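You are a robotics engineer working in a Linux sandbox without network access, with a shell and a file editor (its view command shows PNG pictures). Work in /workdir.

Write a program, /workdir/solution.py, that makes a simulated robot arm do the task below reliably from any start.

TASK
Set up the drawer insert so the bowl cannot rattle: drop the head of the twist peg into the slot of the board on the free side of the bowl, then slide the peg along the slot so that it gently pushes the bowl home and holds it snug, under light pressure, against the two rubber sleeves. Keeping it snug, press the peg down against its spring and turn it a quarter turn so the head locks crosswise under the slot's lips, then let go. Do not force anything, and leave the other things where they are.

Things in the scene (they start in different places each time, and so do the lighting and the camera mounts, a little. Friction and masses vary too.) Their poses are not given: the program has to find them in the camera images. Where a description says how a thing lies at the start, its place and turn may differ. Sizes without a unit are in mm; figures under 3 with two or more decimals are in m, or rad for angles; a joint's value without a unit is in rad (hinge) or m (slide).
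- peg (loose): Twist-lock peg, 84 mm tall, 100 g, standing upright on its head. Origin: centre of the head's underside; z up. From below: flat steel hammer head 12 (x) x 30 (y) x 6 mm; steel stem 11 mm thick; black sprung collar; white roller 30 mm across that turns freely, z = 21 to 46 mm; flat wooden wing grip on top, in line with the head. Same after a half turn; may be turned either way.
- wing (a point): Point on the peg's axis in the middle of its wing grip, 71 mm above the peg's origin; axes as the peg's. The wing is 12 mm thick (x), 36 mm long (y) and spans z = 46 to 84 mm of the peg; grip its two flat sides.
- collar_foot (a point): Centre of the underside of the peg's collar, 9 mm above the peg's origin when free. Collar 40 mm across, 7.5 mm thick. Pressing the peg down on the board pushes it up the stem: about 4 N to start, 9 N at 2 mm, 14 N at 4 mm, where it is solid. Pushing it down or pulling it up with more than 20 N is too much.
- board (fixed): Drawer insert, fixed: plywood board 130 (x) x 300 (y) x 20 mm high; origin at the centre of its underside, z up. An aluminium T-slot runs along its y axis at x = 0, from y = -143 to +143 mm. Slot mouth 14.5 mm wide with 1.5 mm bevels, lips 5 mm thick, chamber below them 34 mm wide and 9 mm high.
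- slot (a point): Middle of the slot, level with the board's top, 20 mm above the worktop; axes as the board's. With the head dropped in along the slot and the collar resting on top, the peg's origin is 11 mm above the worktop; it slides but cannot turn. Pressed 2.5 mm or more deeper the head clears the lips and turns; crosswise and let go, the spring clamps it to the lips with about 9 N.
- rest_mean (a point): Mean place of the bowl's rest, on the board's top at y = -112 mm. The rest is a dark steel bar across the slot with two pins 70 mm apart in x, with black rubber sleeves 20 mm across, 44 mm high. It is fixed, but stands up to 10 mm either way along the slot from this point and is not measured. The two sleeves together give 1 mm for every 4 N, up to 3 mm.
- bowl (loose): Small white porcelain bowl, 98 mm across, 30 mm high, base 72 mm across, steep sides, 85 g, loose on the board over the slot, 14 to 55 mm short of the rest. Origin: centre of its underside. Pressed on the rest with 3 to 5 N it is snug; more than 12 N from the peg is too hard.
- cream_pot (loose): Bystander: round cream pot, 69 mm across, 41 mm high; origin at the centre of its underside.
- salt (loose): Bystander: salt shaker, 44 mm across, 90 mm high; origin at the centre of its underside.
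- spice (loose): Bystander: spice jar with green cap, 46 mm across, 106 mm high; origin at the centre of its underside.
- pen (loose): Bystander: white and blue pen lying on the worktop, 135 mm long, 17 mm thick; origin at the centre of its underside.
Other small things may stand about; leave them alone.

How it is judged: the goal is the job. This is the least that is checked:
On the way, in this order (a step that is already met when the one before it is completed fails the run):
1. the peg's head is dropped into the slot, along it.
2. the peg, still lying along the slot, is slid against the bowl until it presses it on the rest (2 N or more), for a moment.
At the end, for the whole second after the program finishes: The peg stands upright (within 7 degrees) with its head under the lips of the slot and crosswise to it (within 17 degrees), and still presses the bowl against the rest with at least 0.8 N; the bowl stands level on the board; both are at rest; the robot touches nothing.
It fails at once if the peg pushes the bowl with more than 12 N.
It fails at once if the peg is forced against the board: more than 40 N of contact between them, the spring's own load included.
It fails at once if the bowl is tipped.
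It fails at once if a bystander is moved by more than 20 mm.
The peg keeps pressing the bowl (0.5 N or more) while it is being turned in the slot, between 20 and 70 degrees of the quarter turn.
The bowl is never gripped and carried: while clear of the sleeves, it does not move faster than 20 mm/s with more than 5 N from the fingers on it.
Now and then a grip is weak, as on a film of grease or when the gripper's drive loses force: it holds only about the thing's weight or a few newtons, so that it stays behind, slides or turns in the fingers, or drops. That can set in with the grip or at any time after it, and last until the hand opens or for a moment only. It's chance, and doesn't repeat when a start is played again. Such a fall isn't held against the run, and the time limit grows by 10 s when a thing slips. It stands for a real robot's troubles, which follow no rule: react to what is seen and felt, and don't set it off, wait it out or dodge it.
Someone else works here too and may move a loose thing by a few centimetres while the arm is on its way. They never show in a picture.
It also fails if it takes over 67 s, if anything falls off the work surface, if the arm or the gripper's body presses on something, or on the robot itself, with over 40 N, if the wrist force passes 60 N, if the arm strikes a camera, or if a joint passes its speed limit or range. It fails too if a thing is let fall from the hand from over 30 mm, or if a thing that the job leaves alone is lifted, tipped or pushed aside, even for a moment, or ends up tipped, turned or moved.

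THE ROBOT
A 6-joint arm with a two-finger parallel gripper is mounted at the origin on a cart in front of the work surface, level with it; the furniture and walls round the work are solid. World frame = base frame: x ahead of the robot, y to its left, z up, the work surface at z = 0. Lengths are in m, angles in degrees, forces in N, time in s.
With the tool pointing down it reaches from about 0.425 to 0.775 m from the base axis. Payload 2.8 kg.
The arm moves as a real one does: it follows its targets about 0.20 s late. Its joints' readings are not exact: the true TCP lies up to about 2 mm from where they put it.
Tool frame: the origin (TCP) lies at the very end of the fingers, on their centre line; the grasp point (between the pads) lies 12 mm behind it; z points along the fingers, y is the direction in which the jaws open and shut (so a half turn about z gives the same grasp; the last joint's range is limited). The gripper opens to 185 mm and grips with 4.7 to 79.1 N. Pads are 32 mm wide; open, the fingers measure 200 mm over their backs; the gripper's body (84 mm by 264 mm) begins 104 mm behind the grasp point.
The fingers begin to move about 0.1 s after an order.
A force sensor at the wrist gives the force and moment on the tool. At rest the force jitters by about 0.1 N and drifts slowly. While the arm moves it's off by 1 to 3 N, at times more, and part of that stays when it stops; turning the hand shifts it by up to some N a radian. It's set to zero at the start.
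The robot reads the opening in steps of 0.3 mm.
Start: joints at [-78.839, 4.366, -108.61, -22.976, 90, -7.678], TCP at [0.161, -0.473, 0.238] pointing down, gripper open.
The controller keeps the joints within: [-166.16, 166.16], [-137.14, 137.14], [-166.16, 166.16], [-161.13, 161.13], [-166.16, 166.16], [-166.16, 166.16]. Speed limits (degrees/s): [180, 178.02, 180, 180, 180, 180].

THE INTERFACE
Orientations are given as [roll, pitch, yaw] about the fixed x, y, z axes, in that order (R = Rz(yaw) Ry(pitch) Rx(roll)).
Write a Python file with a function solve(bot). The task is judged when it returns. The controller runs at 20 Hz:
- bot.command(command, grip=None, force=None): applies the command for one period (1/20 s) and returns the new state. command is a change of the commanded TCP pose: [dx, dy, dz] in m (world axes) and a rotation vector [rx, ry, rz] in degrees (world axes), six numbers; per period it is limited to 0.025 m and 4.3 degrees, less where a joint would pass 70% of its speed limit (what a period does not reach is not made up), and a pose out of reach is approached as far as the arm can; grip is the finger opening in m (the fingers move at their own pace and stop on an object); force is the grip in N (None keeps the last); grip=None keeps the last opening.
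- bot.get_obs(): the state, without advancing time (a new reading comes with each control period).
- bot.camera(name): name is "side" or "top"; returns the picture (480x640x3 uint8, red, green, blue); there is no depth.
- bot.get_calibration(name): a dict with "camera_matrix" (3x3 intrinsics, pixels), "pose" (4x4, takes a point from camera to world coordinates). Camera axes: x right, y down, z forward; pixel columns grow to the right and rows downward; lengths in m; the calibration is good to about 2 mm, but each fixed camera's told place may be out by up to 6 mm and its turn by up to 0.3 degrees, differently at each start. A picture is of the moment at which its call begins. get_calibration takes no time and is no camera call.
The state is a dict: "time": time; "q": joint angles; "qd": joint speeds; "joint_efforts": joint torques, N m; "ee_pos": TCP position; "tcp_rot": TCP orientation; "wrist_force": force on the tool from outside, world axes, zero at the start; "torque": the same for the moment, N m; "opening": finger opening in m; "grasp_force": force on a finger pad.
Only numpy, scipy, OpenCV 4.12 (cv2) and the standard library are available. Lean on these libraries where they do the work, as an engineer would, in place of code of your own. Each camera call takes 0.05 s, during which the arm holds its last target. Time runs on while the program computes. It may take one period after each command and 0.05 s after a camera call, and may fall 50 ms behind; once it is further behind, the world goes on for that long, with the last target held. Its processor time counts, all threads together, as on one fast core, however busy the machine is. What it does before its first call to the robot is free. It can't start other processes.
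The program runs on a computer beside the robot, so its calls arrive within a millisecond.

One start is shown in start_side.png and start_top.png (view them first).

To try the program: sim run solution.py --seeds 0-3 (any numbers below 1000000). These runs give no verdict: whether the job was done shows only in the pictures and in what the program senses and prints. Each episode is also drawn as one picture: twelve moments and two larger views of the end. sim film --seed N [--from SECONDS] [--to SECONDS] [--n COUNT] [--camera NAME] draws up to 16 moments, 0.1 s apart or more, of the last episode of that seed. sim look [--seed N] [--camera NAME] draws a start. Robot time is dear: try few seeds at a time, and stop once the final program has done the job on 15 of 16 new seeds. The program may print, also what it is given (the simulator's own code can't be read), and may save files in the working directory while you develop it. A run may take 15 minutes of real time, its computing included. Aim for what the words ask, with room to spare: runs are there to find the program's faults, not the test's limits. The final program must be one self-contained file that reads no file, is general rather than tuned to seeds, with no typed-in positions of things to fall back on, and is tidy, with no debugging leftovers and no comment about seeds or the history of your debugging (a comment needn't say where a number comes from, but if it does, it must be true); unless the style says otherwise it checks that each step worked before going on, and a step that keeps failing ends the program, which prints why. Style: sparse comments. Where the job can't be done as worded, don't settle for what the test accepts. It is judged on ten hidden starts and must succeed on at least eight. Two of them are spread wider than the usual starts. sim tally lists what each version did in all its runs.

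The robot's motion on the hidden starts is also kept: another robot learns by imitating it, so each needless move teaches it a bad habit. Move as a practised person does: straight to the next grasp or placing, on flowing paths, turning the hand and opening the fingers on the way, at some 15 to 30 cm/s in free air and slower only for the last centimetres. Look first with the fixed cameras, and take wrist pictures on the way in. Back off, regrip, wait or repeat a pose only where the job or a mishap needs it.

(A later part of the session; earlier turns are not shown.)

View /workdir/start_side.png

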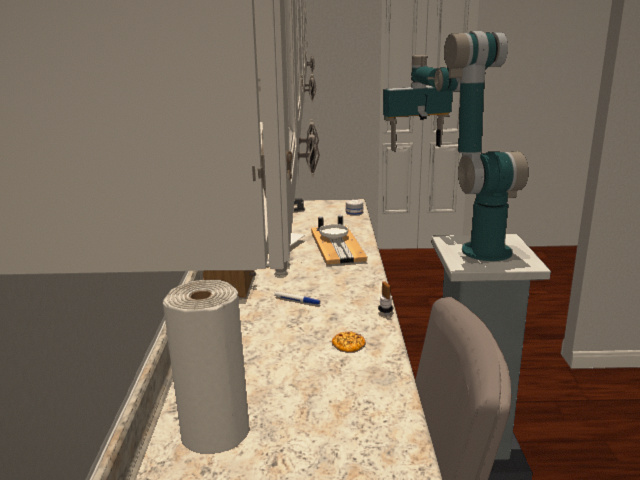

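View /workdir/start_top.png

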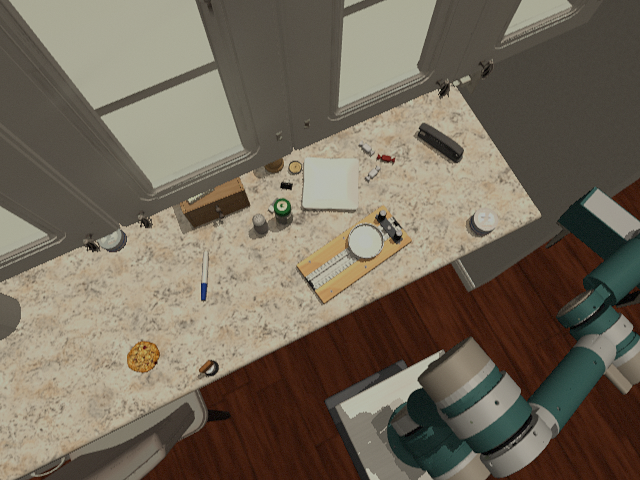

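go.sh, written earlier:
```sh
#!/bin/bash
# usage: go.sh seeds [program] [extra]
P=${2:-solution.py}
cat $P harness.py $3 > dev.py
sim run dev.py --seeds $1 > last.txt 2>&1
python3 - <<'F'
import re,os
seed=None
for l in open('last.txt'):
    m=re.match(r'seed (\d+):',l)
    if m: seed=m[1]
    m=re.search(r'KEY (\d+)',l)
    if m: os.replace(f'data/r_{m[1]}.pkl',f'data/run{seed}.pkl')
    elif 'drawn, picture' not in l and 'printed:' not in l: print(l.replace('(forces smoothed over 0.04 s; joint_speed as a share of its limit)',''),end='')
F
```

```bash
cd /workdir && wc -l solution.py && sed -n 1,470p solution.py
```

```bash
cd /workdir && sed -n 470,1000p solution.py
```

```bash
cd /workdir && cat tv.py; cat go.sh; cat harness.py; cat ed.py; cat st.py; ls
```

```text
1025 solution.py
"""Lock the twist peg in the board's slot so that it holds the bowl snug against the rest."""
import itertools
from collections import deque

import cv2
import numpy as np
from scipy.optimize import least_squares
from scipy.spatial.distance import cdist
from scipy.spatial.transform import Rotation

DT = 0.05
UP = np.array([0.0, 0.0, 1.0])
SEARCH_X, SEARCH_Y = (0.30, 0.72), (-0.50, 0.65)

BOARD_TOP = 0.020
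SEATED = 0.011          # height of the peg's origin with its collar resting on the board
GRIP_HEIGHT = 0.059     # TCP above the peg's origin, with the pads on the middle of the wing
BOWL_TO_PEG = 0.064
REST_TO_PEG = 0.109     # from the middle of the rest's bar to the peg, with the bowl just home

SPEED, ACCELERATION, TURN_RATE = 0.28, 0.6, np.radians(70)
NEAREST = 0.45          # the hand keeps this far from the base's axis
WRIST_LIMIT = np.radians(155)
GRIP_FORCE = 45.0
PEG_WEIGHT = 1.0
LEVER = 0.28            # from the wrist sensor down to the bowl's rim
SNUG = 4.2
# While locking, across the slot, along it and upwards: the bands for the force and the stiffness in N/m.
FORCE_LOW, FORCE_HIGH = np.array([-2.0, 3.9, 11.0]), np.array([2.0, 5.0, 12.7])
STIFFNESS = np.array([10000.0, 3500.0, 3000.0])
JAW_GIVE = 0.001        # how far the fingers give when the bowl's force acts across the pads
TRIES = 4

SHOULDER_HEIGHT, UPPER_ARM, FOREARM = 0.2636, 0.3639, 0.2775
JOINT_PLAY = np.array([0.005, 0.004, 0.007, 0.006])     # rad of command that friction swallows on a reversal


def box(half_x, half_y, z0, z1):
    return np.array(list(itertools.product((-half_x, half_x), (-half_y, half_y), (z0, z1))))


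def rounded_box(half_x, half_y, z0, z1, edge=0.0027):
    return np.r_[box(half_x, half_y - edge, z0, z1 - edge), box(half_x - edge, half_y, z0, z1 - edge),
                 box(half_x - edge, half_y - edge, z0, z1)]


def cylinder(radius, z0, z1):
    turn = np.linspace(0, 2 * np.pi, 24, endpoint=False)
    return np.array([(radius * np.cos(a), radius * np.sin(a), z) for a in turn for z in (z0, z1)])


HAND_SHELL = box(0.1315, 0.0252, 0.1335, 0.2295)     # the gripper's teal housing, above the TCP
PLYWOOD = box(0.065, 0.150, 0, BOARD_TOP)
RAIL = box(0.020, 0.150, BOARD_TOP, BOARD_TOP)
BOWL_RIM = cylinder(0.049, BOARD_TOP + 0.029, BOARD_TOP + 0.029)
# The peg as it shows in a picture, its edges rounded: collar, roller, roller's top, wing, wing's top.
PEG_LAYERS = (cylinder(0.0195, 0.0095, 0.016), cylinder(0.0148, 0.0215, 0.046), cylinder(0.0148, 0.046, 0.046),
              rounded_box(0.005, 0.017, 0.046, 0.083), rounded_box(0.005, 0.017, 0.081, 0.083))
PEG_MIDDLE = np.array([[0, 0, 0.03]])


class Trouble(Exception):
    """The job cannot go on."""


class Slip(Trouble):
    """The fingers do not hold the peg as they should."""


class Moved(Trouble):
    """The peg is no longer where the hand is heading."""


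def rot_z(angle):
    c, s = np.cos(angle), np.sin(angle)
    return np.array([[c, -s, 0], [s, c, 0], [0, 0, 1]])


def wrap_half(angle):
    return (angle + np.pi / 2) % np.pi - np.pi / 2


def hand_axes(obs):
    """The tool's axes, turned to match those of a held peg: z up, y along the wing."""
    tool = Rotation.from_euler("xyz", obs["tcp_rot"], degrees=True).as_matrix()
    return np.c_[tool[:, 1], tool[:, 0], -tool[:, 2]]


def swing(start, end):
    """Points from start to end, bent round the robot's base where a straight line would come too near."""
    share = np.linspace(0, 1, 13)[1:]
    ends = np.array([(np.hypot(x, y), np.arctan2(y, x), z) for x, y, z in (start, end)])
    radius, bearing, z = np.outer(ends[0], 1 - share) + np.outer(ends[1], share)
    middle = max(np.linalg.norm((start + end)[:2]) / 2, min(NEAREST, *ends[:, 0]))
    radius -= 4 * share * (1 - share) * (ends[:, 0].mean() - middle)
    return np.c_[radius * np.cos(bearing), radius * np.sin(bearing), z]


def grid(xs, ys, z=0.0):
    return np.stack(np.meshgrid(xs, ys, [z], indexing="ij"), -1)[:, :, 0]


def sample(image, uv):
    flat = uv.reshape(-1, uv.shape[-2], 2).astype(np.float32)
    values = cv2.remap(image, flat, None, cv2.INTER_LINEAR, borderMode=cv2.BORDER_REPLICATE)
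    return values.reshape(uv.shape[:-1] + image.shape[2:])


def ramp(value, low, high):
    return np.clip((value - low) / (high - low), 0, 1)


def outline(vertices, uv):
    """Points on a convex body's silhouette, a pixel apart, and their outward image normals."""
    hull = cv2.convexHull(uv.astype(np.float32), returnPoints=False)[:, 0]
    hull = np.r_[hull, hull[0]]
    sides = np.diff(uv[hull], axis=0)
    length = np.hypot(*sides.T)
    start = np.r_[0, np.cumsum(length)]
    along = np.arange(0.5, start[-1])
    k = np.searchsorted(start, along) - 1
    share = ((along - start[k]) / length[k])[:, None]
    points = vertices[hull[k]] * (1 - share) + vertices[hull[k + 1]] * share
    return points, np.c_[sides[k, 1], -sides[k, 0]] / length[k, None]


def best_shift(feature, uv, normals, reach):
    """The image shift that gives an outline most contrast, inside over outside, and that contrast."""
    steps = np.arange(-reach, reach + 0.1, 1.0 if reach > 3 else 0.5)
    shifts = grid(steps, steps)[..., :2].reshape(-1, 1, 2)
    contrast = sample(feature, uv + shifts - normals) - sample(feature, uv + shifts + normals)
    score = (np.sign(contrast) * np.sqrt(abs(contrast))).mean(1)
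    return shifts[score.argmax(), 0], max(score.max(), 0) ** 2


def find_edges(feature, uv, normals):
    """Sub-pixel places near uv where the feature falls off outwards, and which of them are clear."""
    steps = np.arange(-1.5, 1.51, 0.25)
    line = uv[:, None] + steps[:, None] * normals[:, None]
    fall = sample(feature, line - 0.75 * normals[:, None]) - sample(feature, line + 0.75 * normals[:, None])
    peak = fall.max(1)
    weight = np.maximum(fall - 0.6 * peak[:, None], 0)
    offset = weight @ steps / (weight.sum(1) + 1e-9)
    clear = (peak > 0.3 * max(np.percentile(peak, 75), 1e-6)) & (abs(steps[fall.argmax(1)]) < 1.5)
    return uv + offset[:, None] * normals, clear


def depth_inside(polygon, pixels):
    """How far each pixel lies inside the convex hull of `polygon`; negative outside."""
    corners = polygon[cv2.convexHull(polygon.astype(np.float32), returnPoints=False)[:, 0]]
    sides = np.roll(corners, -1, axis=0) - corners
    inward = np.c_[-sides[:, 1], sides[:, 0]] / (np.hypot(*sides.T)[:, None] + 1e-12)
    return (inward @ pixels.T - (inward * corners).sum(1)[:, None]).min(0)


class Patch:
    """The pixels round some convex layers, to be explained as flat colours over the background."""

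    def __init__(self, image, layers, from_row=0):
        corners = np.concatenate(layers)
        low = np.maximum(corners.min(0) - 5, 0).astype(int)
        high = np.minimum(corners.max(0) + 7, image.shape[1::-1]).astype(int)
        crop = np.ascontiguousarray(image[low[1]:high[1], low[0]:high[0]])
        pixels = np.stack(np.meshgrid(np.arange(low[0], high[0]), np.arange(low[1], high[1])), -1)
        near = np.max([depth_inside(layer, pixels.reshape(-1, 2)) for layer in layers], axis=0) > -1.3
        near = near.reshape(crop.shape[:2])
        background = cv2.inpaint(crop, near.astype(np.uint8), 1, cv2.INPAINT_NS)
        near &= pixels[..., 1] >= from_row
        self.pixels, self.colours, self.background = pixels[near], crop[near], background[near]

    def misfit(self, layers):
        uncovered, shares = 1.0, []
        for layer in reversed(layers):
            cover = 0.5 + 0.5 * np.tanh(depth_inside(layer, self.pixels) / 0.6)
            shares.append(uncovered * cover)
            uncovered = uncovered * (1 - cover)
        shares = np.array(shares)
        wanted = np.subtract(self.colours, uncovered[:, None] * self.background)
        paint = np.linalg.solve(shares @ shares.T + 1e-3 * np.eye(len(shares)), shares @ wanted)
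        return (wanted - shares.T @ paint).ravel()


class Picture:
    """Colour features of one picture, balanced on the worktop, and the robot's state at its moment."""

    def __init__(self, camera, image, obs, white):
        self.camera, self.image, self.obs = camera, image, obs
        red, green, blue = cv2.split(image.astype(np.float32))
        self.teal = (green + blue) / 2 - red
        red, green, blue = red / white[0], green / white[1], blue / white[2]
        self.light = (red + green + blue) / 3
        self.wood = (red - blue) / (3 * self.light + 0.1)


class Scene:
    """Kalman filter over the errors of the cameras and the arm and the poses of the board and peg."""

    CAMERA = {"top": slice(0, 6), "side": slice(6, 12)}
    ARM = slice(12, 15)      # true TCP less the reported one
    BOARD = slice(15, 18)    # x, y, yaw
    PEG = slice(18, 22)      # x, y, z, yaw: in the world, or in the hand's axes while held
    PLACE = slice(18, 21)

    def __init__(self, bot):
        self.bot = bot
        self.calibration = {name: bot.get_calibration(name) for name in self.CAMERA}
        self.white = {}
        self.x = np.zeros(22)
        self.cov = np.diag(np.r_[([0.003] * 3 + [0.0025] * 3) * 2, [0.0008] * 3, np.ones(7)] ** 2)
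        self.held = False
        self.bowl = self.rest_y = None     # in the board's axes
        self.tall = np.zeros((0, 3))

    def picture(self, camera):
        obs = self.bot.get_obs()
        image = self.bot.camera(camera)
        if camera not in self.white:
            worktop = grid(np.linspace(0.38, 0.56, 20), np.linspace(*SEARCH_Y, 60))
            colours = sample(image, self.project(camera, worktop)).reshape(-1, 3)
            self.white[camera] = np.median(colours, axis=0).tolist()
        return Picture(camera, image, obs, self.white[camera])

    def project(self, camera, points, x=None):
        error = (self.x if x is None else x)[self.CAMERA[camera]]
        told = self.calibration[camera]
        turn = cv2.Rodrigues(error[3:])[0] @ told["pose"][:3, :3]
        pixels = (points - told["pose"][:3, 3] - error[:3]) @ (turn @ told["camera_matrix"].T)
        return pixels[..., :2] / pixels[..., 2:]

    def reset(self, part, value, spread):
        self.x[part] = value
        self.cov[part, :] = self.cov[:, part] = 0
        self.loosen(part, spread)

    def loosen(self, part, spread):
        self.cov[part, part] += np.diag(np.square(spread))

    def on_hand(self, points, x, obs):
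        return points @ hand_axes(obs).T + obs["ee_pos"] + x[self.ARM]

    def on_board(self, points, x=None, obs=None):
        px, py, yaw = (self.x if x is None else x)[self.BOARD]
        return points @ rot_z(yaw).T + (px, py, 0)

    def on_peg(self, points, x, obs):
        points = points @ rot_z(x[self.PEG][3]).T + x[self.PLACE]
        return self.on_hand(points, x, obs) if self.held else points

    def in_board_axes(self, point, x=None):
        px, py, yaw = (self.x if x is None else x)[self.BOARD]
        return (point - (px, py, 0)) @ rot_z(yaw)

    def pixels(self, pic, place, points, x=None):
        x = self.x if x is None else x
        return self.project(pic.camera, place(points, x, pic.obs), x)

    def silhouette(self, pic, place, body):
        points, normals = outline(body, self.pixels(pic, place, body))
        uv = self.pixels(pic, place, points)
        seen = ((uv > 4) & (uv < (635, 475))).all(1)
        return points[seen], normals[seen]

    def update(self, measure, measured, noise, shared=None):
        """Robust Kalman update. Each column of `shared` is an error common to all the measurements."""
        size = len(self.x)
        here = measure(self.x)
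        slope = np.array([measure(self.x + step) - here for step in 1e-6 * np.eye(size)]).T / 1e-6
        if shared is not None:
            slope = np.c_[slope, shared]
        prior = np.eye(slope.shape[1])
        prior[:size, :size] = self.cov
        miss, weight = measured - here, 1.0
        for _ in range(5):
            information = slope.T * weight / noise ** 2
            cov = np.linalg.solve(np.eye(len(prior)) + prior @ information @ slope, prior)
            change = cov @ information @ miss
            weight = 1 / (1 + ((miss - slope @ change) / (2 * noise)) ** 2)
        self.x += change[:size]
        self.cov = (cov + cov.T)[:size, :size] / 2

    def correct(self, pic, place, points, normals, edges, common):
        """Learn from edge points, which may share an image shift of `common` pixels and an error of size."""
        outward = ((edges - edges.mean(0)) * normals).sum(1)
        self.update(lambda x: (self.pixels(pic, place, points, x) * normals).sum(1), (edges * normals).sum(1),
                    0.35, np.c_[common * normals, np.full(len(points), 0.4), 0.02 * outward])

    def fit(self, pic, place, feature, points, normals, reach, common, least):
        """Find an outline within `reach` pixels of where it is expected and learn from it."""
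        if len(points) < 10:
            return False
        uv = self.pixels(pic, place, points)
        shift, contrast = best_shift(feature, uv, normals, reach)
        edges, clear = find_edges(feature, uv + shift, normals)
        if contrast < least or clear.sum() < 10:
            return False
        self.correct(pic, place, points[clear], normals[clear], edges[clear], common)
        return True

    def see_hand(self, pic, reach=2):
        points, normals = self.silhouette(pic, self.on_hand, HAND_SHELL)
        uv = self.pixels(pic, self.on_hand, points)
        shift, _ = best_shift(np.clip(pic.teal, 2, 18), uv, normals, reach)
        edges, clear = find_edges(pic.teal, uv + shift, normals)
        clear &= (sample(pic.teal, edges - normals) > 6) & (sample(pic.teal, edges + 2 * normals) < 5)
        if clear.sum() > 30:
            self.correct(pic, self.on_hand, points[clear], normals[clear], edges[clear], 0.25)

    def find_board(self, top, side):
        cell, half = 0.005, 34
        plan = grid(np.arange(SEARCH_X[0] - 0.15, SEARCH_X[1] + 0.15, cell), np.arange(*SEARCH_Y, cell), BOARD_TOP)
        wood = sample(top.wood, self.project("top", plan))
        wood = ramp(wood, 0.03, 0.09) * (1 - ramp(wood, 0.28, 0.36))
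        around = grid(*[np.arange(-half, half + 1) * cell] * 2)
        matches = []
        for yaw in np.radians(np.arange(0, 180, 5)):
            x, y, _ = np.moveaxis(abs(around @ rot_z(yaw)), -1, 0)
            strips = (x > 0.020) & (x < 0.065) & (y < 0.150)
            margin = (x < 0.085) & (y < 0.170) & ~strips
            template = (strips / strips.sum() - margin / margin.sum()).astype(np.float32)
            _, score, _, (j, i) = cv2.minMaxLoc(cv2.matchTemplate(wood, template, cv2.TM_CCORR))
            matches.append((score, *plan[i + half, j + half, :2], yaw))
        score, *pose = max(matches)
        if score < 0.3:
            raise Trouble("the board is not in sight")
        self.x[self.BOARD] = pose
        self.face_board(top)
        for reach in (3, 1):
            self.reset(self.BOARD, self.x[self.BOARD], (0.02, 0.02, 0.1))
            self.fit(top, self.on_board, top.wood, *self.silhouette(top, self.on_board, PLYWOOD), reach, 0.3, 0)
        self.see_rail(top)
        self.fit(side, self.on_board, side.wood, *self.silhouette(side, self.on_board, PLYWOOD), 6, 0.5, 0.01)
        self.see_rail(side)
        self.find_rest(top)

    def see_rail(self, pic):
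        points, normals = self.silhouette(pic, self.on_board, RAIL)
        free = (abs(points[:, 0]) > 0.0199) & (points[:, 1] > 0.03) & (points[:, 1] < 0.14)
        self.fit(pic, self.on_board, -pic.wood, points[free], normals[free], 1, 0.08, 0.01)

    def face_board(self, top):
        """Turn the board's axes so that the rest, which hides the wood beside the slot, lies at -y."""
        bar = grid(np.r_[-0.044:-0.025:0.003, 0.026:0.045:0.003], np.arange(-0.128, -0.096, 0.002), BOARD_TOP)
        wood = [sample(top.wood, self.project("top", self.on_board(bar * (1, end, 1)))).mean() for end in (1, -1)]
        self.x[self.BOARD][2] += np.pi * np.argmin(wood)

    def find_rest(self, top):
        """Find the middle of the bar as a dark band across the aluminium."""
        ys = np.arange(-0.145, -0.079, 0.0005)
        rail = grid(np.r_[-0.019:-0.010:0.002, 0.011:0.020:0.002], ys, BOARD_TOP + 0.004)
        profile = np.log(sample(top.light, self.project("top", self.on_board(rail))) + 0.05).mean(0)
        band = np.r_[np.full(8, 1 / 16), np.full(44, -1 / 44), np.full(8, 1 / 16)]
        self.rest_y = np.convolve(ys, np.full(60, 1 / 60), "valid")[np.convolve(profile, band, "valid").argmax()]

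    def find_bowl(self, top):
        """Update the bowl's place on the board, if its rim shows."""
        points, normals = outline(BOWL_RIM, self.pixels(top, self.on_board, BOWL_RIM))
        points, normals = points[::2], normals[::2]
        centres = grid(np.arange(-0.036, 0.037, 0.002), np.arange(-0.080, 0.050, 0.002)).reshape(-1, 1, 3)
        uv = self.pixels(top, self.on_board, centres + points)
        contrast = sample(top.wood, uv + 1.5 * normals) - sample(top.wood, uv - normals)
        score = np.clip(contrast / 0.08, -1, 1).mean(1)
        if score.max() > 0.4:
            self.bowl = centres[score.argmax(), 0]

    def off_board(self, places):
        x, y, _ = abs(self.in_board_axes(places)).T
        return (x > 0.075) | (y > 0.168)

    def probe(self, pic, feature, places, radius, angles, heights):
        """Sample a feature on the camera's side of upright cylinders standing at `places`."""
        towards = (self.calibration[pic.camera]["pose"][:3, 3] - places) * (1, 1, 0)
        towards /= np.linalg.norm(towards, axis=-1, keepdims=True)
        spots = [places + radius * towards @ rot_z(angle) + z * UP for angle in angles for z in heights]
        return sample(feature, self.project(pic.camera, np.array(spots)))

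    def find_tall_things(self, pics):
        """Mark the places where both cameras see the shaded side of something like a jar."""
        places = grid(np.arange(*SEARCH_X, 0.008), np.arange(*SEARCH_Y, 0.008)).reshape(-1, 3)
        tall = self.off_board(places) & (np.linalg.norm(places - self.x[self.PLACE], axis=1) > 0.04)
        for pic in pics:
            side = places, 0.02, (-0.6, 0, 0.6), (0.02, 0.035, 0.05)
            shaded = (self.probe(pic, pic.light, *side) < 0.8) & (self.probe(pic, pic.wood, *side) < 0.08)
            tall &= shaded.mean(0) > 0.75
        self.tall = places[tall]

    def peg_likeness(self, pic, places, wing=True):
        """How well a black collar, white roller and brown wing show at each place, from 0 to 1."""
        collar = self.probe(pic, pic.light, places, 0.019, (-1, -0.5, 0, 0.5, 1), [0.0145]).mean(0)
        roller = self.probe(pic, pic.light, places, 0.012, (-1.1, 0, 1.1), [0.043])
        roller = (roller.sum(0) - roller.min(0)) / 2     # the wing may cover one of the three
        tint = self.probe(pic, pic.wood, places, 0.015, (-0.7, 0, 0.7), [0.024]).mean(0)
        score = ramp(collar, 0.85, 0.1) * ramp(roller - collar, -0.05, 0.2) * ramp(tint, 0.15, 0.05)
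        if wing:
            score *= ramp(self.probe(pic, pic.wood, places, 0, [0], (0.060, 0.071, 0.082)), 0.03, 0.12).mean(0)
        return score

    def peg_layers(self, pic, yaw):
        x = self.x.copy()
        x[self.PEG][3] = yaw
        return [self.pixels(pic, self.on_peg, layer, x) for layer in PEG_LAYERS]

    def match_peg(self, pic, shift=(0, 0), wing=True):
        """The image shift that lays the peg's model on the picture; without `wing`, its lower part only."""
        layers = self.peg_layers(pic, self.x[self.PEG][3])
        used = layers if wing else layers[:2]
        for _ in range(2):
            moved = [layer + shift for layer in layers]
            patch = Patch(pic.image, moved, 0 if wing else moved[2][:, 1].max() + 1)
            shift = least_squares(lambda s: patch.misfit([layer + s for layer in used]), shift,
                                  method="lm", ftol=1e-3, max_nfev=18).x
        return shift

    def match_yaw(self, pics, shifts, yaws):
        cost = np.zeros(len(yaws))
        for pic, shift in zip(pics, shifts):
            options = [[layer + shift for layer in self.peg_layers(pic, yaw)] for yaw in yaws]
            patch = Patch(pic.image, options[0][:3] + [layers[3] for layers in options])
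            cost += np.log([np.square(patch.misfit(layers)).sum() for layers in options])
        self.x[self.PEG][3] = yaws[cost.argmin()]

    def peg_pixel(self, pic, x=None):
        return self.pixels(pic, self.on_peg, PEG_MIDDLE, x)[0]

    def learn_peg(self, pic, pixel):
        self.update(lambda x: self.peg_pixel(pic, x), pixel, 0.2)

    def locate_peg(self, pics, place):
        """Fit the pose of the peg that stands free near `place`."""
        self.held = False
        self.reset(self.PEG, (*place, 0), (0.02, 0.02, 0, 0))
        shifts = np.zeros((len(pics), 2))
        for turns in (np.arange(0, 180, 15), np.arange(-24, 25, 4)):
            self.match_yaw(pics, shifts, self.x[self.PEG][3] + np.radians(turns))
            shifts = [self.match_peg(pic, shift) for pic, shift in zip(pics, shifts)]
        seen = [self.peg_pixel(pic) + shift for pic, shift in zip(pics, shifts)]
        for pic, pixel in zip(pics, seen):
            self.learn_peg(pic, pixel)

    def find_peg(self, top, side):
        """Look all over for the peg, standing on the worktop, on the board or in the slot."""
        places = grid(np.arange(*SEARCH_X, 0.003), np.arange(*SEARCH_Y, 0.003))
        brown = sample(top.wood, self.project("top", places + 0.075 * UP))
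        places = places.reshape(-1, 3)[np.argsort(-brown.ravel())[:12000]]
        places[~self.off_board(places), 2] = BOARD_TOP
        places = np.r_[places, self.on_board(grid([0], np.arange(-0.02, 0.13, 0.002), SEATED)[0])]
        score = np.sqrt(self.peg_likeness(top, places) * self.peg_likeness(side, places))
        if score.max() < 0.35:
            raise Trouble("the peg is not to be seen standing upright")
        self.locate_peg([top, side], places[score.argmax()])

    def spot_peg(self, side, reach, wing=True):
        """Where the free peg shows near its last known place, or None."""
        here = self.x[self.PLACE]
        steps = np.arange(-reach, reach, 0.002)
        places = here + grid(steps, steps).reshape(-1, 3)
        score = self.peg_likeness(side, places, wing)
        if here[2] < SEATED / 2:
            score *= self.off_board(places)
        if score.max() < 0.3:
            return None
        return places[score.argmax()]

    def shift_to(self, pic, place, wing):
        """The peg's image shift from where it is expected, fitted from a start at `place`."""
        start = self.project(pic.camera, place + PEG_MIDDLE)[0] - self.peg_pixel(pic)
        return self.match_peg(pic, start, wing)

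    def track_peg(self, side, place, slip):
        """Learn from the peg's lower part, seen near `place`; if that is a surprise, it may have slipped."""
        shift = self.shift_to(side, place, wing=False)
```

```text
        shift = self.shift_to(side, place, wing=False)
        if np.linalg.norm(shift) > 0.7:
            self.loosen(self.PLACE, slip)
        self.learn_peg(side, self.peg_pixel(side) + shift)

    def track_held_peg(self, side):
        slides = np.arange(-0.026, 0.012, 0.001)
        places = self.peg_place(side.obs) + slides[:, None] * UP
        score = self.peg_likeness(side, places, wing=False) * np.where(abs(slides) < 0.003, 1, 0.6)
        if score.max() > 0.15:
            self.track_peg(side, places[score.argmax()], slip=(0, 0.001, 0.01))

    def grab(self, obs):
        """The pads have squared and centred the wing: from now on the peg moves with the hand."""
        self.held = True
        axes = hand_axes(obs) * (0, 1, 1)
        change = np.eye(len(self.x))
        change[self.PEG] = 0
        change[self.PLACE, self.PLACE], change[self.PLACE, self.ARM] = axes.T, -axes.T
        self.x = change @ self.x
        self.x[self.PLACE] -= obs["ee_pos"] @ axes
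        self.cov = change @ self.cov @ change.T
        self.loosen(self.PLACE, (0.0002, 0.0003, 0.0002))

    def put_down(self, place, yaw, spread):
        self.held = False
        self.reset(self.PEG, (*place, yaw), (*spread, 0))

    def tcp_for(self, origin, yaw):
        """The reported TCP position that puts the held peg's origin at a place."""
        return origin - rot_z(yaw) @ self.x[self.PLACE] - self.x[self.ARM]

    def peg_place(self, obs):
        return self.on_peg(np.zeros(3), self.x, obs)


class Arm:
    """Sends poses (x, y, z, yaw), the hand pointing down and its yaw that of a peg it would hold."""

    def __init__(self, bot):
        self.bot = bot
        self.obs = bot.get_obs()
        self.sent = np.r_[self.obs["ee_pos"], np.radians(self.obs["tcp_rot"][2] - 90)]
        self.trail = deque([self.sent] * 6, maxlen=6)     # averaged, to round the corners of a route
        self.commanded = self.sent[:3], Rotation.from_rotvec(self.sent[3] * UP)
        self.trim = np.zeros(3)         # makes up for a steady miss of the target
        self.play = np.zeros(4)         # added to the first four joints' targets while under load
        self.slack = np.zeros(4)        # where each of them stands within its play
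        self.last_q = np.radians(self.obs["q"][:4])
        self.speed = 0.0
        self.grip = None
        self.loads = deque(maxlen=6)
        self.zero = np.zeros(3)

    def jacobian(self, point):
        """How the first four joints move a point of the hand (x, y, z) and pitch the hand; the pitch axis."""
        q1, q2, q3 = np.radians(self.obs["q"][:3])
        out, pitch_axis, _ = rot_z(q1).T
        shoulder = SHOULDER_HEIGHT * UP
        elbow = shoulder + UPPER_ARM * (np.sin(q2) * out + np.cos(q2) * UP)
        wrist = elbow + FOREARM * (np.sin(q2 - q3) * out + np.cos(q2 - q3) * UP)
        axes = np.array([UP, pitch_axis, -pitch_axis, pitch_axis])
        moves = np.cross(axes, point - np.array([shoulder, shoulder, elbow, wrist]))
        return np.c_[moves, axes @ pitch_axis].T, pitch_axis

    def send(self, pose):
        change = pose - self.sent
        wrist_turn = abs(change[3] - np.arctan2(pose[1], pose[0]) + np.arctan2(self.sent[1], self.sent[0]))
        self.sent = self.sent + change / max(1, np.linalg.norm(change[:3]) / 0.024, np.degrees(abs(change[3])) / 4.2,
                                             np.degrees(wrist_turn) / 5.8)
        jacobian, pitch_axis = self.jacobian(self.sent[:3])
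        *shift, pitch = jacobian @ self.play
        place = self.sent[:3] + self.trim + shift
        turn = Rotation.from_rotvec(pitch * pitch_axis) * Rotation.from_rotvec(self.sent[3] * UP)
        command = np.r_[place - self.commanded[0], (turn * self.commanded[1].inv()).as_rotvec(degrees=True)]
        self.commanded = place, turn
        self.obs = self.bot.command(command, self.grip, GRIP_FORCE)

        # Sideways force is taken from the moment, which shifts far less when the hand turns.
        moment = self.obs["torque"]
        self.loads.append(np.array([-moment[1] / LEVER, moment[0] / LEVER, self.obs["wrist_force"][2]]))
        q = np.radians(self.obs["q"][:4])
        moved = abs(q - self.last_q) > 0.0006
        if not self.play.any():
            self.slack[moved] = np.copysign(JOINT_PLAY / 2, q - self.last_q)[moved]
        self.last_q[moved] = q[moved]

    def fight_friction(self, point, to_go, overdue):
        """Under load the servos leave a joint stuck, so take up its play and drive out its error here."""
        jacobian, pitch_axis = self.jacobian(point)
        tilt = np.cross(hand_axes(self.obs)[:, 2], UP) @ pitch_axis
        to_go, overdue = np.linalg.solve(jacobian, np.array([(*to_go, tilt), (*overdue, tilt)]).T).T
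        change = np.where(abs(to_go) > 0.0008, np.copysign(JOINT_PLAY / 2, to_go) - self.slack, 0)
        change += 3 * DT * (overdue - np.clip(overdue, -0.0002, 0.0002))
        self.slack = np.clip(self.slack + change, -JOINT_PLAY / 2, JOINT_PLAY / 2)
        self.play += change

    def put(self, pose):
        self.trail.extend([pose] * self.trail.maxlen)
        self.speed = 0.0
        self.send(pose)

    def wait(self, done, seconds):
        """Come to rest until done() holds, for at most the given time."""
        self.speed = 0.0
        for _ in range(round(seconds / DT)):
            if done():
                return True
            self.trail.append(self.trail[-1])
            self.send(np.mean(self.trail, axis=0))
        return done()

    def pause(self, seconds):
        self.wait(lambda: False, seconds)

    def arrive(self, within):
        self.wait(lambda: np.linalg.norm(self.obs["ee_pos"] - self.trail[-1][:3]) < within, 1.0)

    def open(self, width):
        self.grip = width
        self.play[:] = 0
        self.wait(lambda: self.obs["opening"] > width - 0.003, 1.0)

    def tare(self):
        self.zero = np.mean(self.loads, axis=0)

    def load(self, count=2):
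        return np.mean(list(self.loads)[-count:], axis=0) - self.zero

    def wrist_angle(self, place, yaw):
        x, y, _ = self.obs["ee_pos"]
        swung = np.arctan2(place[1], place[0]) - np.arctan2(y, x)
        return np.radians(self.obs["q"][5]) + swung - (yaw - self.sent[3])

    def travel(self, route, yaw, first=(0, SPEED), last=(0.0, 0.05), looks=(), watch=None):
        """Flow through the points that route() gives, which may shift on the way, and turn to `yaw`.

        `first` and `last` are the (length, speed) of slow stretches; `looks` are (distance to go, action).
        """
        start, looks = self.trail[-1], list(looks)
        index, rested = 0.0, 0
        while rested < self.trail.maxlen:
            points = np.array([start[:3], *route()])
            marks = np.r_[0, np.cumsum(np.linalg.norm(np.diff(points, axis=0), axis=1) + 1e-6)]
            gone = np.interp(index, range(len(marks)), marks)
            turning = (first[0], max(marks[-1] - last[0], (marks[-1] + first[0]) / 2))
            cruise = min(SPEED, TURN_RATE * np.ptp(turning) / (abs(yaw - start[3]) + 1e-6))
            took_picture = self.bot.get_obs()["time"] > self.obs["time"] + DT / 2
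            for _ in range(1 + took_picture):
                braking = np.sqrt(last[1] ** 2 + 2 * ACCELERATION * max(marks[-1] - gone - last[0], 0))
                self.speed = min(first[1] if gone < first[0] else cruise, braking, self.speed + ACCELERATION * DT)
                gone = min(gone + self.speed * DT, marks[-1])
                self.trail.append(np.array([*(np.interp(gone, marks, axis) for axis in points.T),
                                            np.interp(gone, turning, (start[3], yaw))]))
                rested += gone == marks[-1]
            index = np.interp(gone, marks, range(len(marks)))
            self.send(np.mean(self.trail, axis=0))
            if watch:
                watch()
            if looks and np.linalg.norm(points[-1] - self.obs["ee_pos"]) < looks[0][0]:
                looks.pop(0)[1]()
        self.speed = 0.0


class Job:
    def __init__(self, bot):
        self.arm = Arm(bot)
        self.scene = Scene(bot)
        self.slot_yaw = None            # the hand's yaw with the head along the slot
        self.taken_from = None          # the peg's place and the hand's yaw at the last pick-up
        self.in_slot = False
        self.turned = 0.0               # how far it has turned from there
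        self.goal = None                # for the peg's origin, in the board's axes
        self.seat = SEATED              # the origin's height at which the collar was felt to touch
        self.past = deque(maxlen=5)     # the last goals: the arm follows four periods late

    def run(self):
        self.survey()
        self.persist(self.work, self.recover)
        self.release()

    def persist(self, step, recover=None):
        for attempt in range(1, TRIES + 1):
            try:
                if attempt > 1 and recover:
                    recover()
                return step()
            except (Slip, Moved) as why:
                if attempt == TRIES:
                    raise Trouble(f"{why}, after {TRIES} tries")
                print(f"{self.arm.obs['time']:.1f} s: {why}; trying again")

    def work(self):
        if not self.in_slot:
            self.fetch()
        if not self.turned:
            self.push()
        self.lock()

    def recover(self):
        if self.in_slot:
            self.regrip()
        else:
            self.find_again()

    def look(self, camera, reach=3):
        pic = self.scene.picture(camera)
        self.scene.see_hand(pic, reach)
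        return pic

    def survey(self):
        scene = self.scene
        pics = self.look("top", 7), self.look("side", 7)
        scene.find_board(*pics)
        scene.find_bowl(pics[0])
        if scene.bowl is None:
            raise Trouble("the bowl is not to be seen on the board")
        scene.find_peg(*pics)
        scene.find_tall_things(pics)

    def fetch(self):
        if np.linalg.norm(self.grasp_place() - self.arm.obs["ee_pos"]) > 0.005:
            self.persist(self.reach)
        self.taken_from = np.r_[self.scene.x[self.scene.PLACE], self.arm.sent[3]]
        self.close()
        if abs(self.taken_from[2] - SEATED) < 0.004:
            self.resume_in_slot()
        else:
            self.carry()
            self.insert()
        self.in_slot = True

    def drop_spot(self, height):
        return np.array([0, min(self.scene.bowl[1] + BOWL_TO_PEG + 0.022, 0.124), height])

    def choose_yaws(self):
        """The yaws for grasping and for the slot that need least turning within the wrist's range."""
        arm, scene = self.arm, self.scene
        now = arm.sent[3]

        def options(place, yaw):
            yaws = now + wrap_half(yaw - now) + np.pi * np.arange(-1, 2)
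            return [yaw for yaw in yaws if abs(arm.wrist_angle(place, yaw)) < WRIST_LIMIT]

        pairs = itertools.product(options(scene.x[scene.PLACE], scene.x[scene.PEG][3]),
                                  options(scene.on_board(self.drop_spot(0)), scene.x[scene.BOARD][2]))
        return min(pairs, key=lambda pair: abs(pair[0] - now) + 2 * abs(pair[1] - pair[0]))

    def grasp_place(self):
        return self.scene.x[self.scene.PLACE] - self.scene.x[self.scene.ARM] + GRIP_HEIGHT * UP

    def reach(self):
        """Bring the open fingers round the wing, checking on the way that the peg is still there."""
        arm, scene = self.arm, self.scene
        yaw, self.slot_yaw = self.choose_yaws()
        start = arm.trail[-1][:3]
        above = (0.068 if np.linalg.norm((start - self.grasp_place())[:2]) > 0.08 else 0.048) * UP
        risen = np.r_[start[:2], max(start[2], (self.grasp_place() + above)[2])]

        def check(wing):
            side = self.look("side")
            place = scene.spot_peg(side, 0.07 if wing else 0.03, wing)
            if place is None or np.linalg.norm(scene.shift_to(side, place, wing)) < 1.2:
                return
            if wing:
                top = scene.picture("top")
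                in_view = scene.peg_likeness(top, place + grid([0], np.arange(-0.008, 0.009, 0.002))[0]).max() > 0.4
                scene.locate_peg([top, side] if in_view else [side], place)
            else:
                scene.put_down(place, scene.x[scene.PEG][3], (0.002, 0.004, 0))
            raise Moved("the peg has moved")

        arm.grip = 0.046
        arm.travel(lambda: [risen, *swing(risen, self.grasp_place() + above), self.grasp_place()], yaw,
                   last=(0.04, 0.07), looks=[(0.13, lambda: check(True)), (0.066, lambda: check(True)),
                                             (0.04, lambda: self.look("top"))])
        check(False)
        arm.arrive(0.002)

    def close(self):
        arm = self.arm
        for _ in range(TRIES):
            arm.tare()
            arm.zero[2] -= PEG_WEIGHT
            arm.grip = 0.0
            firm = arm.wait(lambda: arm.obs["grasp_force"] > 0.8 * GRIP_FORCE, 0.7)
            if not 0.010 < arm.obs["opening"] < 0.015:
                raise Slip("the fingers did not close on the wing")
            if firm:
                self.scene.grab(arm.obs)
                return
            arm.open(0.024)
        raise Trouble("the gripper does not reach its force")

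    def check_held(self):
        if self.arm.obs["opening"] < 0.008:
            raise Slip("the peg slipped out of the fingers")

    def weak(self):
        return self.arm.obs["grasp_force"] < 0.7 * GRIP_FORCE

    def check_firm(self):
        self.check_held()
        if self.weak():
            raise Slip("the grip has gone weak")

    def carry(self):
        arm, scene = self.arm, self.scene
        start, origin = arm.sent[:3], scene.peg_place(arm.obs)
        scene.loosen(scene.ARM, [0.0004] * 3)
        path = np.linspace(origin, scene.on_board(self.drop_spot(0)), 30)[:, :2]
        things = np.r_[scene.tall, scene.on_board(np.array([scene.bowl, (0, scene.rest_y, 0)]))][:, :2]
        height = 0.120 if cdist(path, things).min() < 0.072 else max(0.048, origin[2] + 0.04)
        lifted = start + (height - origin[2]) * UP

        def over_slot(z):
            return scene.tcp_for(scene.on_board(self.drop_spot(z)), self.slot_yaw)

        def track():
            scene.track_held_peg(self.look("side"))

        def watch():
            self.check_held()
            if arm.obs["ee_pos"][2] < start[2] + 0.015:
                self.check_firm()

        arm.travel(lambda: [lifted, *swing(lifted, over_slot(height)), over_slot(0.025)], self.slot_yaw,
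                   first=(0.035, 0.12), last=(0.02, 0.05), watch=watch,
                   looks=[(0.15, lambda: scene.find_bowl(self.look("top"))), (0.06, track), (0.025, track)])
        track()

    def set_down(self):
        arm = self.arm
        pose = np.r_[self.scene.tcp_for(self.taken_from[:3], self.taken_from[3]), self.taken_from[3]]
        bottom, pose[2] = pose[2], arm.obs["ee_pos"][2]
        for _ in range(6):
            arm.put(pose)
        while pose[2] > bottom and arm.load()[2] < 4:
            pose = pose - (0, 0, 0.02 * DT, 0)
            arm.put(pose)
        arm.arrive(0.002)

    def find_again(self):
        """Put the peg back if it is still in the hand. Look where it was taken from, then everywhere."""
        arm, scene = self.arm, self.scene
        in_hand = scene.held and arm.obs["opening"] > 0.008
        if in_hand:
            self.set_down()
        arm.open(0.046)
        scene.put_down(self.taken_from[:3], self.taken_from[3], (0.001, 0.001, 0))
        side = self.look("side")
        place = scene.spot_peg(side, 0.02, wing=False) if in_hand else scene.spot_peg(side, 0.05)
        if place is None:
            self.search()
        elif in_hand:
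            scene.track_peg(side, place, slip=(0.01, 0.01, 0))
        else:
            scene.locate_peg([side], place)

    def search(self):
        """Move the open hand out of the cameras' way and look all over for the peg."""
        arm, scene = self.arm, self.scene
        risen = np.r_[arm.sent[:2], 0.15]
        aside = rot_z(-0.7) @ risen
        aside[:2] *= NEAREST / np.linalg.norm(aside[:2])
        arm.travel(lambda: [risen, *swing(risen, aside)], arm.sent[3])
        arm.arrive(0.01)
        pics = self.look("top"), self.look("side")
        scene.find_bowl(pics[0])
        scene.find_peg(*pics)

    def peg_spot(self):
        return self.scene.in_board_axes(self.scene.peg_place(self.arm.obs))

    def board_axes(self):
        return rot_z(self.scene.x[self.scene.BOARD][2])

    def load(self, count=2):
        """The force on the peg: across the slot, away from the rest, and upwards."""
        return self.arm.load(count) @ self.board_axes()

    def step(self):
        yaw = self.slot_yaw + self.turned
        self.arm.put(np.r_[self.scene.tcp_for(self.scene.on_board(self.goal), yaw), yaw])
        self.past.append(self.goal.copy())
        self.check_held()

    def yield_sideways(self):
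        across = self.load()[0]
        self.goal[0] += 0.0003 * DT * (across - np.clip(across, -1, 1))

    def lower(self):
        """Lower the peg until it meets something, and return the force that it meets."""
        while self.load(1)[2] < 1.5:
            if self.peg_spot()[2] < SEATED - 0.003:
                return np.zeros(3)
            self.arm.trim += 2 * DT * self.board_axes() @ (self.past[0] - self.peg_spot())
            self.goal[2] -= DT * (0.012 if self.goal[2] > SEATED + 0.001 else 0.005)
            self.yield_sideways()
            self.step()
        return self.load(1)

    def insert(self):
        """Drop the head into the slot, feeling for the mouth if it lands on a lip."""
        arm = self.arm
        self.goal = self.drop_spot(0.025)
        for _ in range(4):
            self.step()
        arm.tare()
        for sidestep in (0.0025, -0.005, 0.0075, -0.010, 0.0125, -0.015):
            across, _, upwards = self.lower()
            self.goal[2] = self.peg_spot()[2]
            if abs(self.goal[2] - SEATED) > 0.0025:
                self.step()
                self.scene.track_held_peg(self.look("side"))
            if self.peg_spot()[2] < SEATED + 0.004:
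                self.seat = self.peg_spot()[2]
                return
            self.goal[2] = self.peg_spot()[2] + 0.003
            for tick in range(14):
                if tick == 6:
                    self.goal[0] += np.copysign(0.0012, across) if abs(across) > 0.5 * upwards else sidestep
                self.step()
        raise Trouble("the head does not find the slot")

    def home(self):
        return self.scene.rest_y + REST_TO_PEG

    def push(self):
        """Slide along the slot, slowly at the last, until the bowl is snug against the rest."""
        if self.seat < SEATED - 0.0025 or abs(self.scene.x[self.scene.PLACE][2] + GRIP_HEIGHT) > 0.006:
            raise Slip("the peg has slid in the fingers")
        speed = 0.0
        self.goal[2] = self.seat + 0.0012     # clear of the board, so that only the bowl is felt
        for _ in range(round(12 / DT)):
            self.check_firm()
            (_, force, upwards), spot = self.load(), self.peg_spot()
            if abs(force - SNUG) < 0.5 and spot[1] < self.home() + 0.010 and speed < 0.002:
                self.learn_home()
                return
            if upwards < -2:
                self.goal[2] = min(self.goal[2], spot[2] - 0.0002)
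            if spot[1] < self.home() - 0.009:
                raise Slip("the peg slides in the fingers instead of pressing the bowl")
            under_way = self.past[0][1] - self.goal[1]
            pace = 6 * ((SNUG - force) / STIFFNESS[1] - under_way)
            if force < 2.5:
                pace = max(pace, min(3 * (self.goal[1] - self.home() - 0.002), 0.04))
            speed = min(speed + 0.1 * DT, pace)
            self.goal[1] -= speed * DT
            self.yield_sideways()
            self.step()
        raise Trouble("the bowl does not settle against the rest")

    def learn_home(self):
        """The snug bowl tells where along the slot the peg is, and so where it sits in the hand."""
        scene, obs = self.scene, self.arm.obs
        target = scene.tcp_for(scene.on_board(self.goal), self.slot_yaw)
        scene.update(lambda x: scene.in_board_axes(scene.on_peg(np.zeros(3), x, obs), x)[1:2],
                     self.home() - SNUG / STIFFNESS[1], 0.0015)
        self.goal[1] = self.peg_spot()[1]
        self.past.extend([self.goal.copy()] * self.past.maxlen)
        self.arm.trim += target - scene.tcp_for(scene.on_board(self.goal), self.slot_yaw)

    def lock(self):
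        """Press the peg down and turn it crosswise, holding its place and keeping each force in its band."""
        arm = self.arm
        way = np.sign(self.turned or arm.obs["q"][5])
        pressed_for, rate = 0, 0.0
        for _ in range(round(10 / DT)):
            self.check_firm()
            force, spot = self.load(), self.peg_spot()
            turned = abs(wrap_half(np.radians(arm.obs["tcp_rot"][2] - 90) - self.slot_yaw))
            if spot[2] < self.seat - 0.0062:
                raise Slip("the peg slides in the fingers instead of going down")
            if abs(arm.obs["torque"][2]) > 0.45 or arm.obs["opening"] > 0.0135:
                raise Slip("the head catches on the lips")
            if turned > np.radians(88.5) and 3 < force[1] < 6:
                return

            excess = force - np.clip(force, FORCE_LOW, FORCE_HIGH)
            if pressed_for or self.goal[2] < self.seat - 0.0029 or force[2] > FORCE_LOW[2]:
                pressed_for += 1
            else:
                self.goal[2] -= 0.005 * DT
            if pressed_for < self.past.maxlen:
                excess[1:] = np.maximum(excess[1:], 0)
            eased = spot + np.clip(excess / STIFFNESS, -0.0008, 0.002)
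            self.goal = np.where(excess * (eased - self.goal) > 0, eased, self.goal)
            if np.linalg.norm(force) > 6:
                axes = self.board_axes()
                arm.fight_friction(self.scene.on_board(spot), axes @ (self.goal - spot), axes @ (self.past[0] - spot))

            down = force[2] - 0.15 * abs(force[0]) > (9.3 if rate else 10.5)
            ready = down and 1.8 < force[1] < 8.5 and abs(force[0]) < 10
            before = abs(self.turned)
            top_rate = np.radians(np.interp(np.degrees(before), (6, 18, 78, 90), (18, 50, 50, 15)))
            rate = min(rate + np.radians(150) * DT, top_rate) if ready else 0.0
            self.turned = way * min(before + rate * DT, np.pi / 2)
            self.goal[1] -= JAW_GIVE * (np.sin(self.turned) ** 2 - np.sin(before) ** 2)
            self.step()
        raise Trouble("the peg cannot be turned while it presses the bowl")

    def standing_height(self):
        return SEATED - (0.002 if self.turned else 0)

    def regrip(self):
        """Let the peg stand in the slot, move the pads back onto the middle of its wing and close again."""
        arm, scene = self.arm, self.scene
        turned = wrap_half(np.radians(arm.obs["tcp_rot"][2] - 90) - self.slot_yaw)
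        if abs(turned) < np.radians(10):     # too little of the head is under the lips to trust
            self.turned = 0.0
        yaw = self.slot_yaw + self.turned
        arm.put(np.r_[arm.sent[:3], yaw])
        arm.wait(lambda: abs(wrap_half(np.radians(arm.obs["tcp_rot"][2] - 90) - yaw)) < 0.03, 0.6)
        across, along, _ = self.peg_spot()
        spot = np.array([np.clip(across, -0.001, 0.001), max(along, self.home() - 0.001), self.standing_height()])
        arm.open(0.030)
        arm.pause(0.35)                      # the sleeves may spring the peg back along the slot
        scene.put_down(scene.on_board(spot), yaw, (0.001, 0.002, 0.0003))
        side = self.look("side")
        place = scene.spot_peg(side, 0.04, wing=False)
        if place is None:
            self.in_slot, self.turned = False, 0.0
            self.search()
            return
        scene.track_peg(side, place, slip=(0.003, 0.01, 0))
        arm.travel(lambda: [self.grasp_place()], yaw)
        arm.pause(0.3)
        self.close()
        scene.loosen(scene.PLACE, (0, 0.003, 0))
```

```text
from t6 import *
import solution
A=[];B=[];N=96
for i in range(N):
    d=pickle.load(open(f'data/d{i}.pkl','rb'));sc=Scene(Fake(d))
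    top,side=sc.picture('top'),sc.picture('side');sc.see_hand(top,7);sc.see_hand(side,7);hs=np.sqrt(np.diag(sc.cov))[[3,4,9,11]]*1e3
    sc.find_board(top,side);sc.find_bowl(top)
    G=grid(np.arange(*SEARCH_X,.003),np.arange(*SEARCH_Y,.003)).reshape(-1,3);G[~sc.off_board(G),2]=.02
    l=[np.concatenate([sc.peg_likeness(p,g) for g in np.array_split(G,3)]) for p in (top,side)];s=np.sqrt(l[0]*l[1]);pl=G[s.argmax()];far=np.linalg.norm(G-pl,axis=1)>.03
    sc.locate_peg([top,side],pl);p2=sc.x[18:].copy();sc.find_tall_things([top,side])
    path=np.linspace(p2[:3],sc.on_board(np.array([0,.06,0])),30)
    dist=cdist(path,sc.tall).min() if len(sc.tall) else 1
    res=[np.linalg.norm(sc.match_peg(p)) for p in (top,side)]
    A.append(np.hstack([crop(sc,p,d[p.camera],sc.on_peg,[sc.silhouette(p,sc.on_peg,PEG_LAYERS[k])[0][::2] for k in (0,3)],[0,0,.04],26,36,4) for p in (top,side)]));cv2.putText(A[-1],str(i),(0,12),0,.5,(255,0,0))
    im=d['top'].copy()
    for q in sc.project('top',sc.tall): cv2.circle(im,tuple(q.astype(int)),1,(255,0,255),-1)
    for pts in (BOWL_RIM+sc.bowl,grid(np.linspace(-.06,.06,9),[sc.rest_y],.024)[:,0],PLYWOOD):
        for q in sc.pixels(top,sc.on_board,pts): cv2.circle(im,tuple(q.round().astype(int)),1,(0,0,255),-1)
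    cv2.polylines(im,[sc.project('top',path).astype(np.int32)],False,(255,0,0) if dist<.072 else (0,160,0))
    B.append(im[170:390,150:450].copy());cv2.putText(B[-1],str(i),(0,12),0,.5,(255,0,0))
    x=sc.x.copy();pl=sc.spot_peg(side,.07);sc.locate_peg([side],pl);dd=sc.x[18:]-p2
    print(i,'b',x[15:17]*1e3,'%.0f'%np.degrees(x[17]),'rest %.1f'%(sc.rest_y*1e3),'gap %.0f'%((sc.bowl[1]-sc.rest_y-.046)*1e3),'bx %.0f'%(sc.bowl[0]*1e3),'peg',p2[:2]*1e3,'sc %.2f (%.2f %.2f) 2nd %.2f'%(s.max(),l[0][~far].max(),l[1][~far].max(),s[far].max()),'res',np.array(res),'hs %.1f'%hs.max(),'cam %.1f'%abs(x[:12]*1e3).max(),'tall %.0f'%(dist*1e3),'sideonly',dd[:2]*1e3,'%.0f'%np.degrees(wrap_half(dd[3])))
cv2.imwrite('pics/a.png',np.vstack([np.hstack(A[i:i+8]) for i in range(0,N,8)])[...,::-1])
for j in (0,1): cv2.imwrite(f'pics/m{j}.png',np.vstack([np.hstack(B[i:i+6]) for i in range(48*j,48*j+48,6)])[...,::-1])
#!/bin/bash
# usage: go.sh seeds [program] [extra]
P=${2:-solution.py}
cat $P harness.py $3 > dev.py
sim run dev.py --seeds $1 > last.txt 2>&1
python3 - <<'F'
import re,os
seed=None
for l in open('last.txt'):
    m=re.match(r'seed (\d+):',l)
    if m: seed=m[1]
    m=re.search(r'KEY (\d+)',l)
    if m: os.replace(f'data/r_{m[1]}.pkl',f'data/run{seed}.pkl')
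    elif 'drawn, picture' not in l and 'printed:' not in l: print(l.replace('(forces smoothed over 0.04 s; joint_speed as a share of its limit)',''),end='')
F


import sys as _sys, pickle as _pk, traceback as _tb
_solve=solve
class _Bot:
    def __init__(s,b):
        s.b=b;s.job=None
        cal={c:b.get_calibration(c) for c in('top','side')}
        key='%08d'%(abs(cal['top']['pose'][0,3])*1e9%1e8);print('KEY',key,flush=True)
        s.f=open('data/r_%s.pkl'%key,'wb');s.w('cal',cal)
    def w(s,*a): _pk.dump(a,s.f);s.f.flush()
    def tag(s):
        f=_sys._getframe(2);names=[]
        while f:
            o=f.f_locals.get('self')
            if type(o).__name__=='Job': s.job=o;names.append(f.f_code.co_name)
            if f.f_code.co_name=='_extra': names.append('extra')
            f=f.f_back
        names=[n for n in names if n not in('run','persist','fetch','work','recover')]
        return names[-1] if names else '?'
    def command(s,c,grip=None,force=None):
        t=s.tag();o=s.b.command(c,grip,force);j=s.job
        s.w('L',(t,j.arm.sent.copy(),o,j.scene.x.copy(),dict(goal=None if j.goal is None else j.goal.copy(),zero=j.arm.zero.copy(),seat=j.seat,turned=j.turned,rest=j.scene.rest_y,held=j.scene.held,white=j.scene.white,bowl=j.scene.bowl,trim=j.arm.trim.copy(),play=j.arm.play.copy())));return o
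    def get_obs(s): return s.b.get_obs()
    def get_calibration(s,n): return s.b.get_calibration(n)
    def camera(s,n):
        t=s.tag();o=s.b.get_obs();im=s.b.camera(n);s.w('P',(t,n,o,im,s.job.scene.x.copy(),s.job.scene.held));return im
def solve(bot):
    b=_Bot(bot)
    try:
        _solve(b)
        if _extra: _extra(b.job)
    except Exception: print(_tb.format_exc())
_extra=None
s=open('/workdir/solution.py').read()
def rep(a,b):
    global s
    assert s.count(a)>=1,a
    s=s.replace(a,b)
def between(a,b,new):
    global s
    i=s.index(a);j=s.index(b,i);s=s[:i]+new+s[j:]
def save(): open('/workdir/solution.py','w').write(s)
import sys
from logs import *
np.set_printoptions(precision=1,suppress=True,linewidth=220)
for k in sys.argv[1:]:
    sc,L,P=load(k);L=[l for l in L if l[0]!='extra'];K=[l for l in L if l[0]=='lock'];U=[l for l in L if l[0]=='push'];I=[l for l in L if l[0]=='insert']
    if not K: print(k,'no lock');continue
    F=np.array([loadof(l) for l in K]);t=np.array([abs(np.degrees(wrap_half(np.radians(l[2]['tcp_rot'][2]-90)-l[3][17]))) for l in K]);m=(t>15)&(t<75)
    FU=np.array([loadof(l) for l in U]);FI=np.array([loadof(l) for l in I[5:]] or [np.zeros(3)])
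    gf=np.array([l[2]['grasp_force'] for l in L if l[0] in('carry','insert','push','lock')])
    print(k,'T %.1f'%L[-1][2]['time'],'ins|Fx| %.1f Fz %.1f'%(abs(FI[:,0]).max(),FI[:,2].max()),'seat %.1f'%(K[-1][4]['seat']*1e3),'snug@ %.1f'%((spot(sc,U[-1])[1]-K[0][4]['rest']-REST_TO_PEG)*1e3),
      'Fy max %.1f turn'%max(F[:,1].max(),FU[:,1].max()),np.array([F[m,1].min(),F[m,1].max()]) if m.any() else None,'end',F[-1],'Fz max %.1f Fx %.1f Tz %.2f'%(F[:,2].max(),abs(F[:,0]).max(),max(abs(l[2]['torque'][2]) for l in K)),'yaw %.0f'%t[-1],'arm',K[0][3][12:15]*1e3,'e %.1f'%(K[0][3][19]*1e3),'gf %.0f'%gf.min(),'zmax %.0f'%(max([l[1][2] for l in L if l[0]=='carry'])*1e3))
cap.py
crops.py
data
dev.py
draft.py
ed.py
emu.py
emu.sh
emu_t.py
ex1.py
extra.py
fin.py
go.sh
harness.py
kin.npy
kin.py
last.txt
logs.py
mont.py
pics
pj.py
pl.py
plot.py
rect.py
rp.py
solution.py
st.py
start_side.png
start_top.png
t1.py
t2.py
t3.py
t4.py
t5.py
t6.py
t7.py
t8.py
tv.py
two.sh
vis0.py
```

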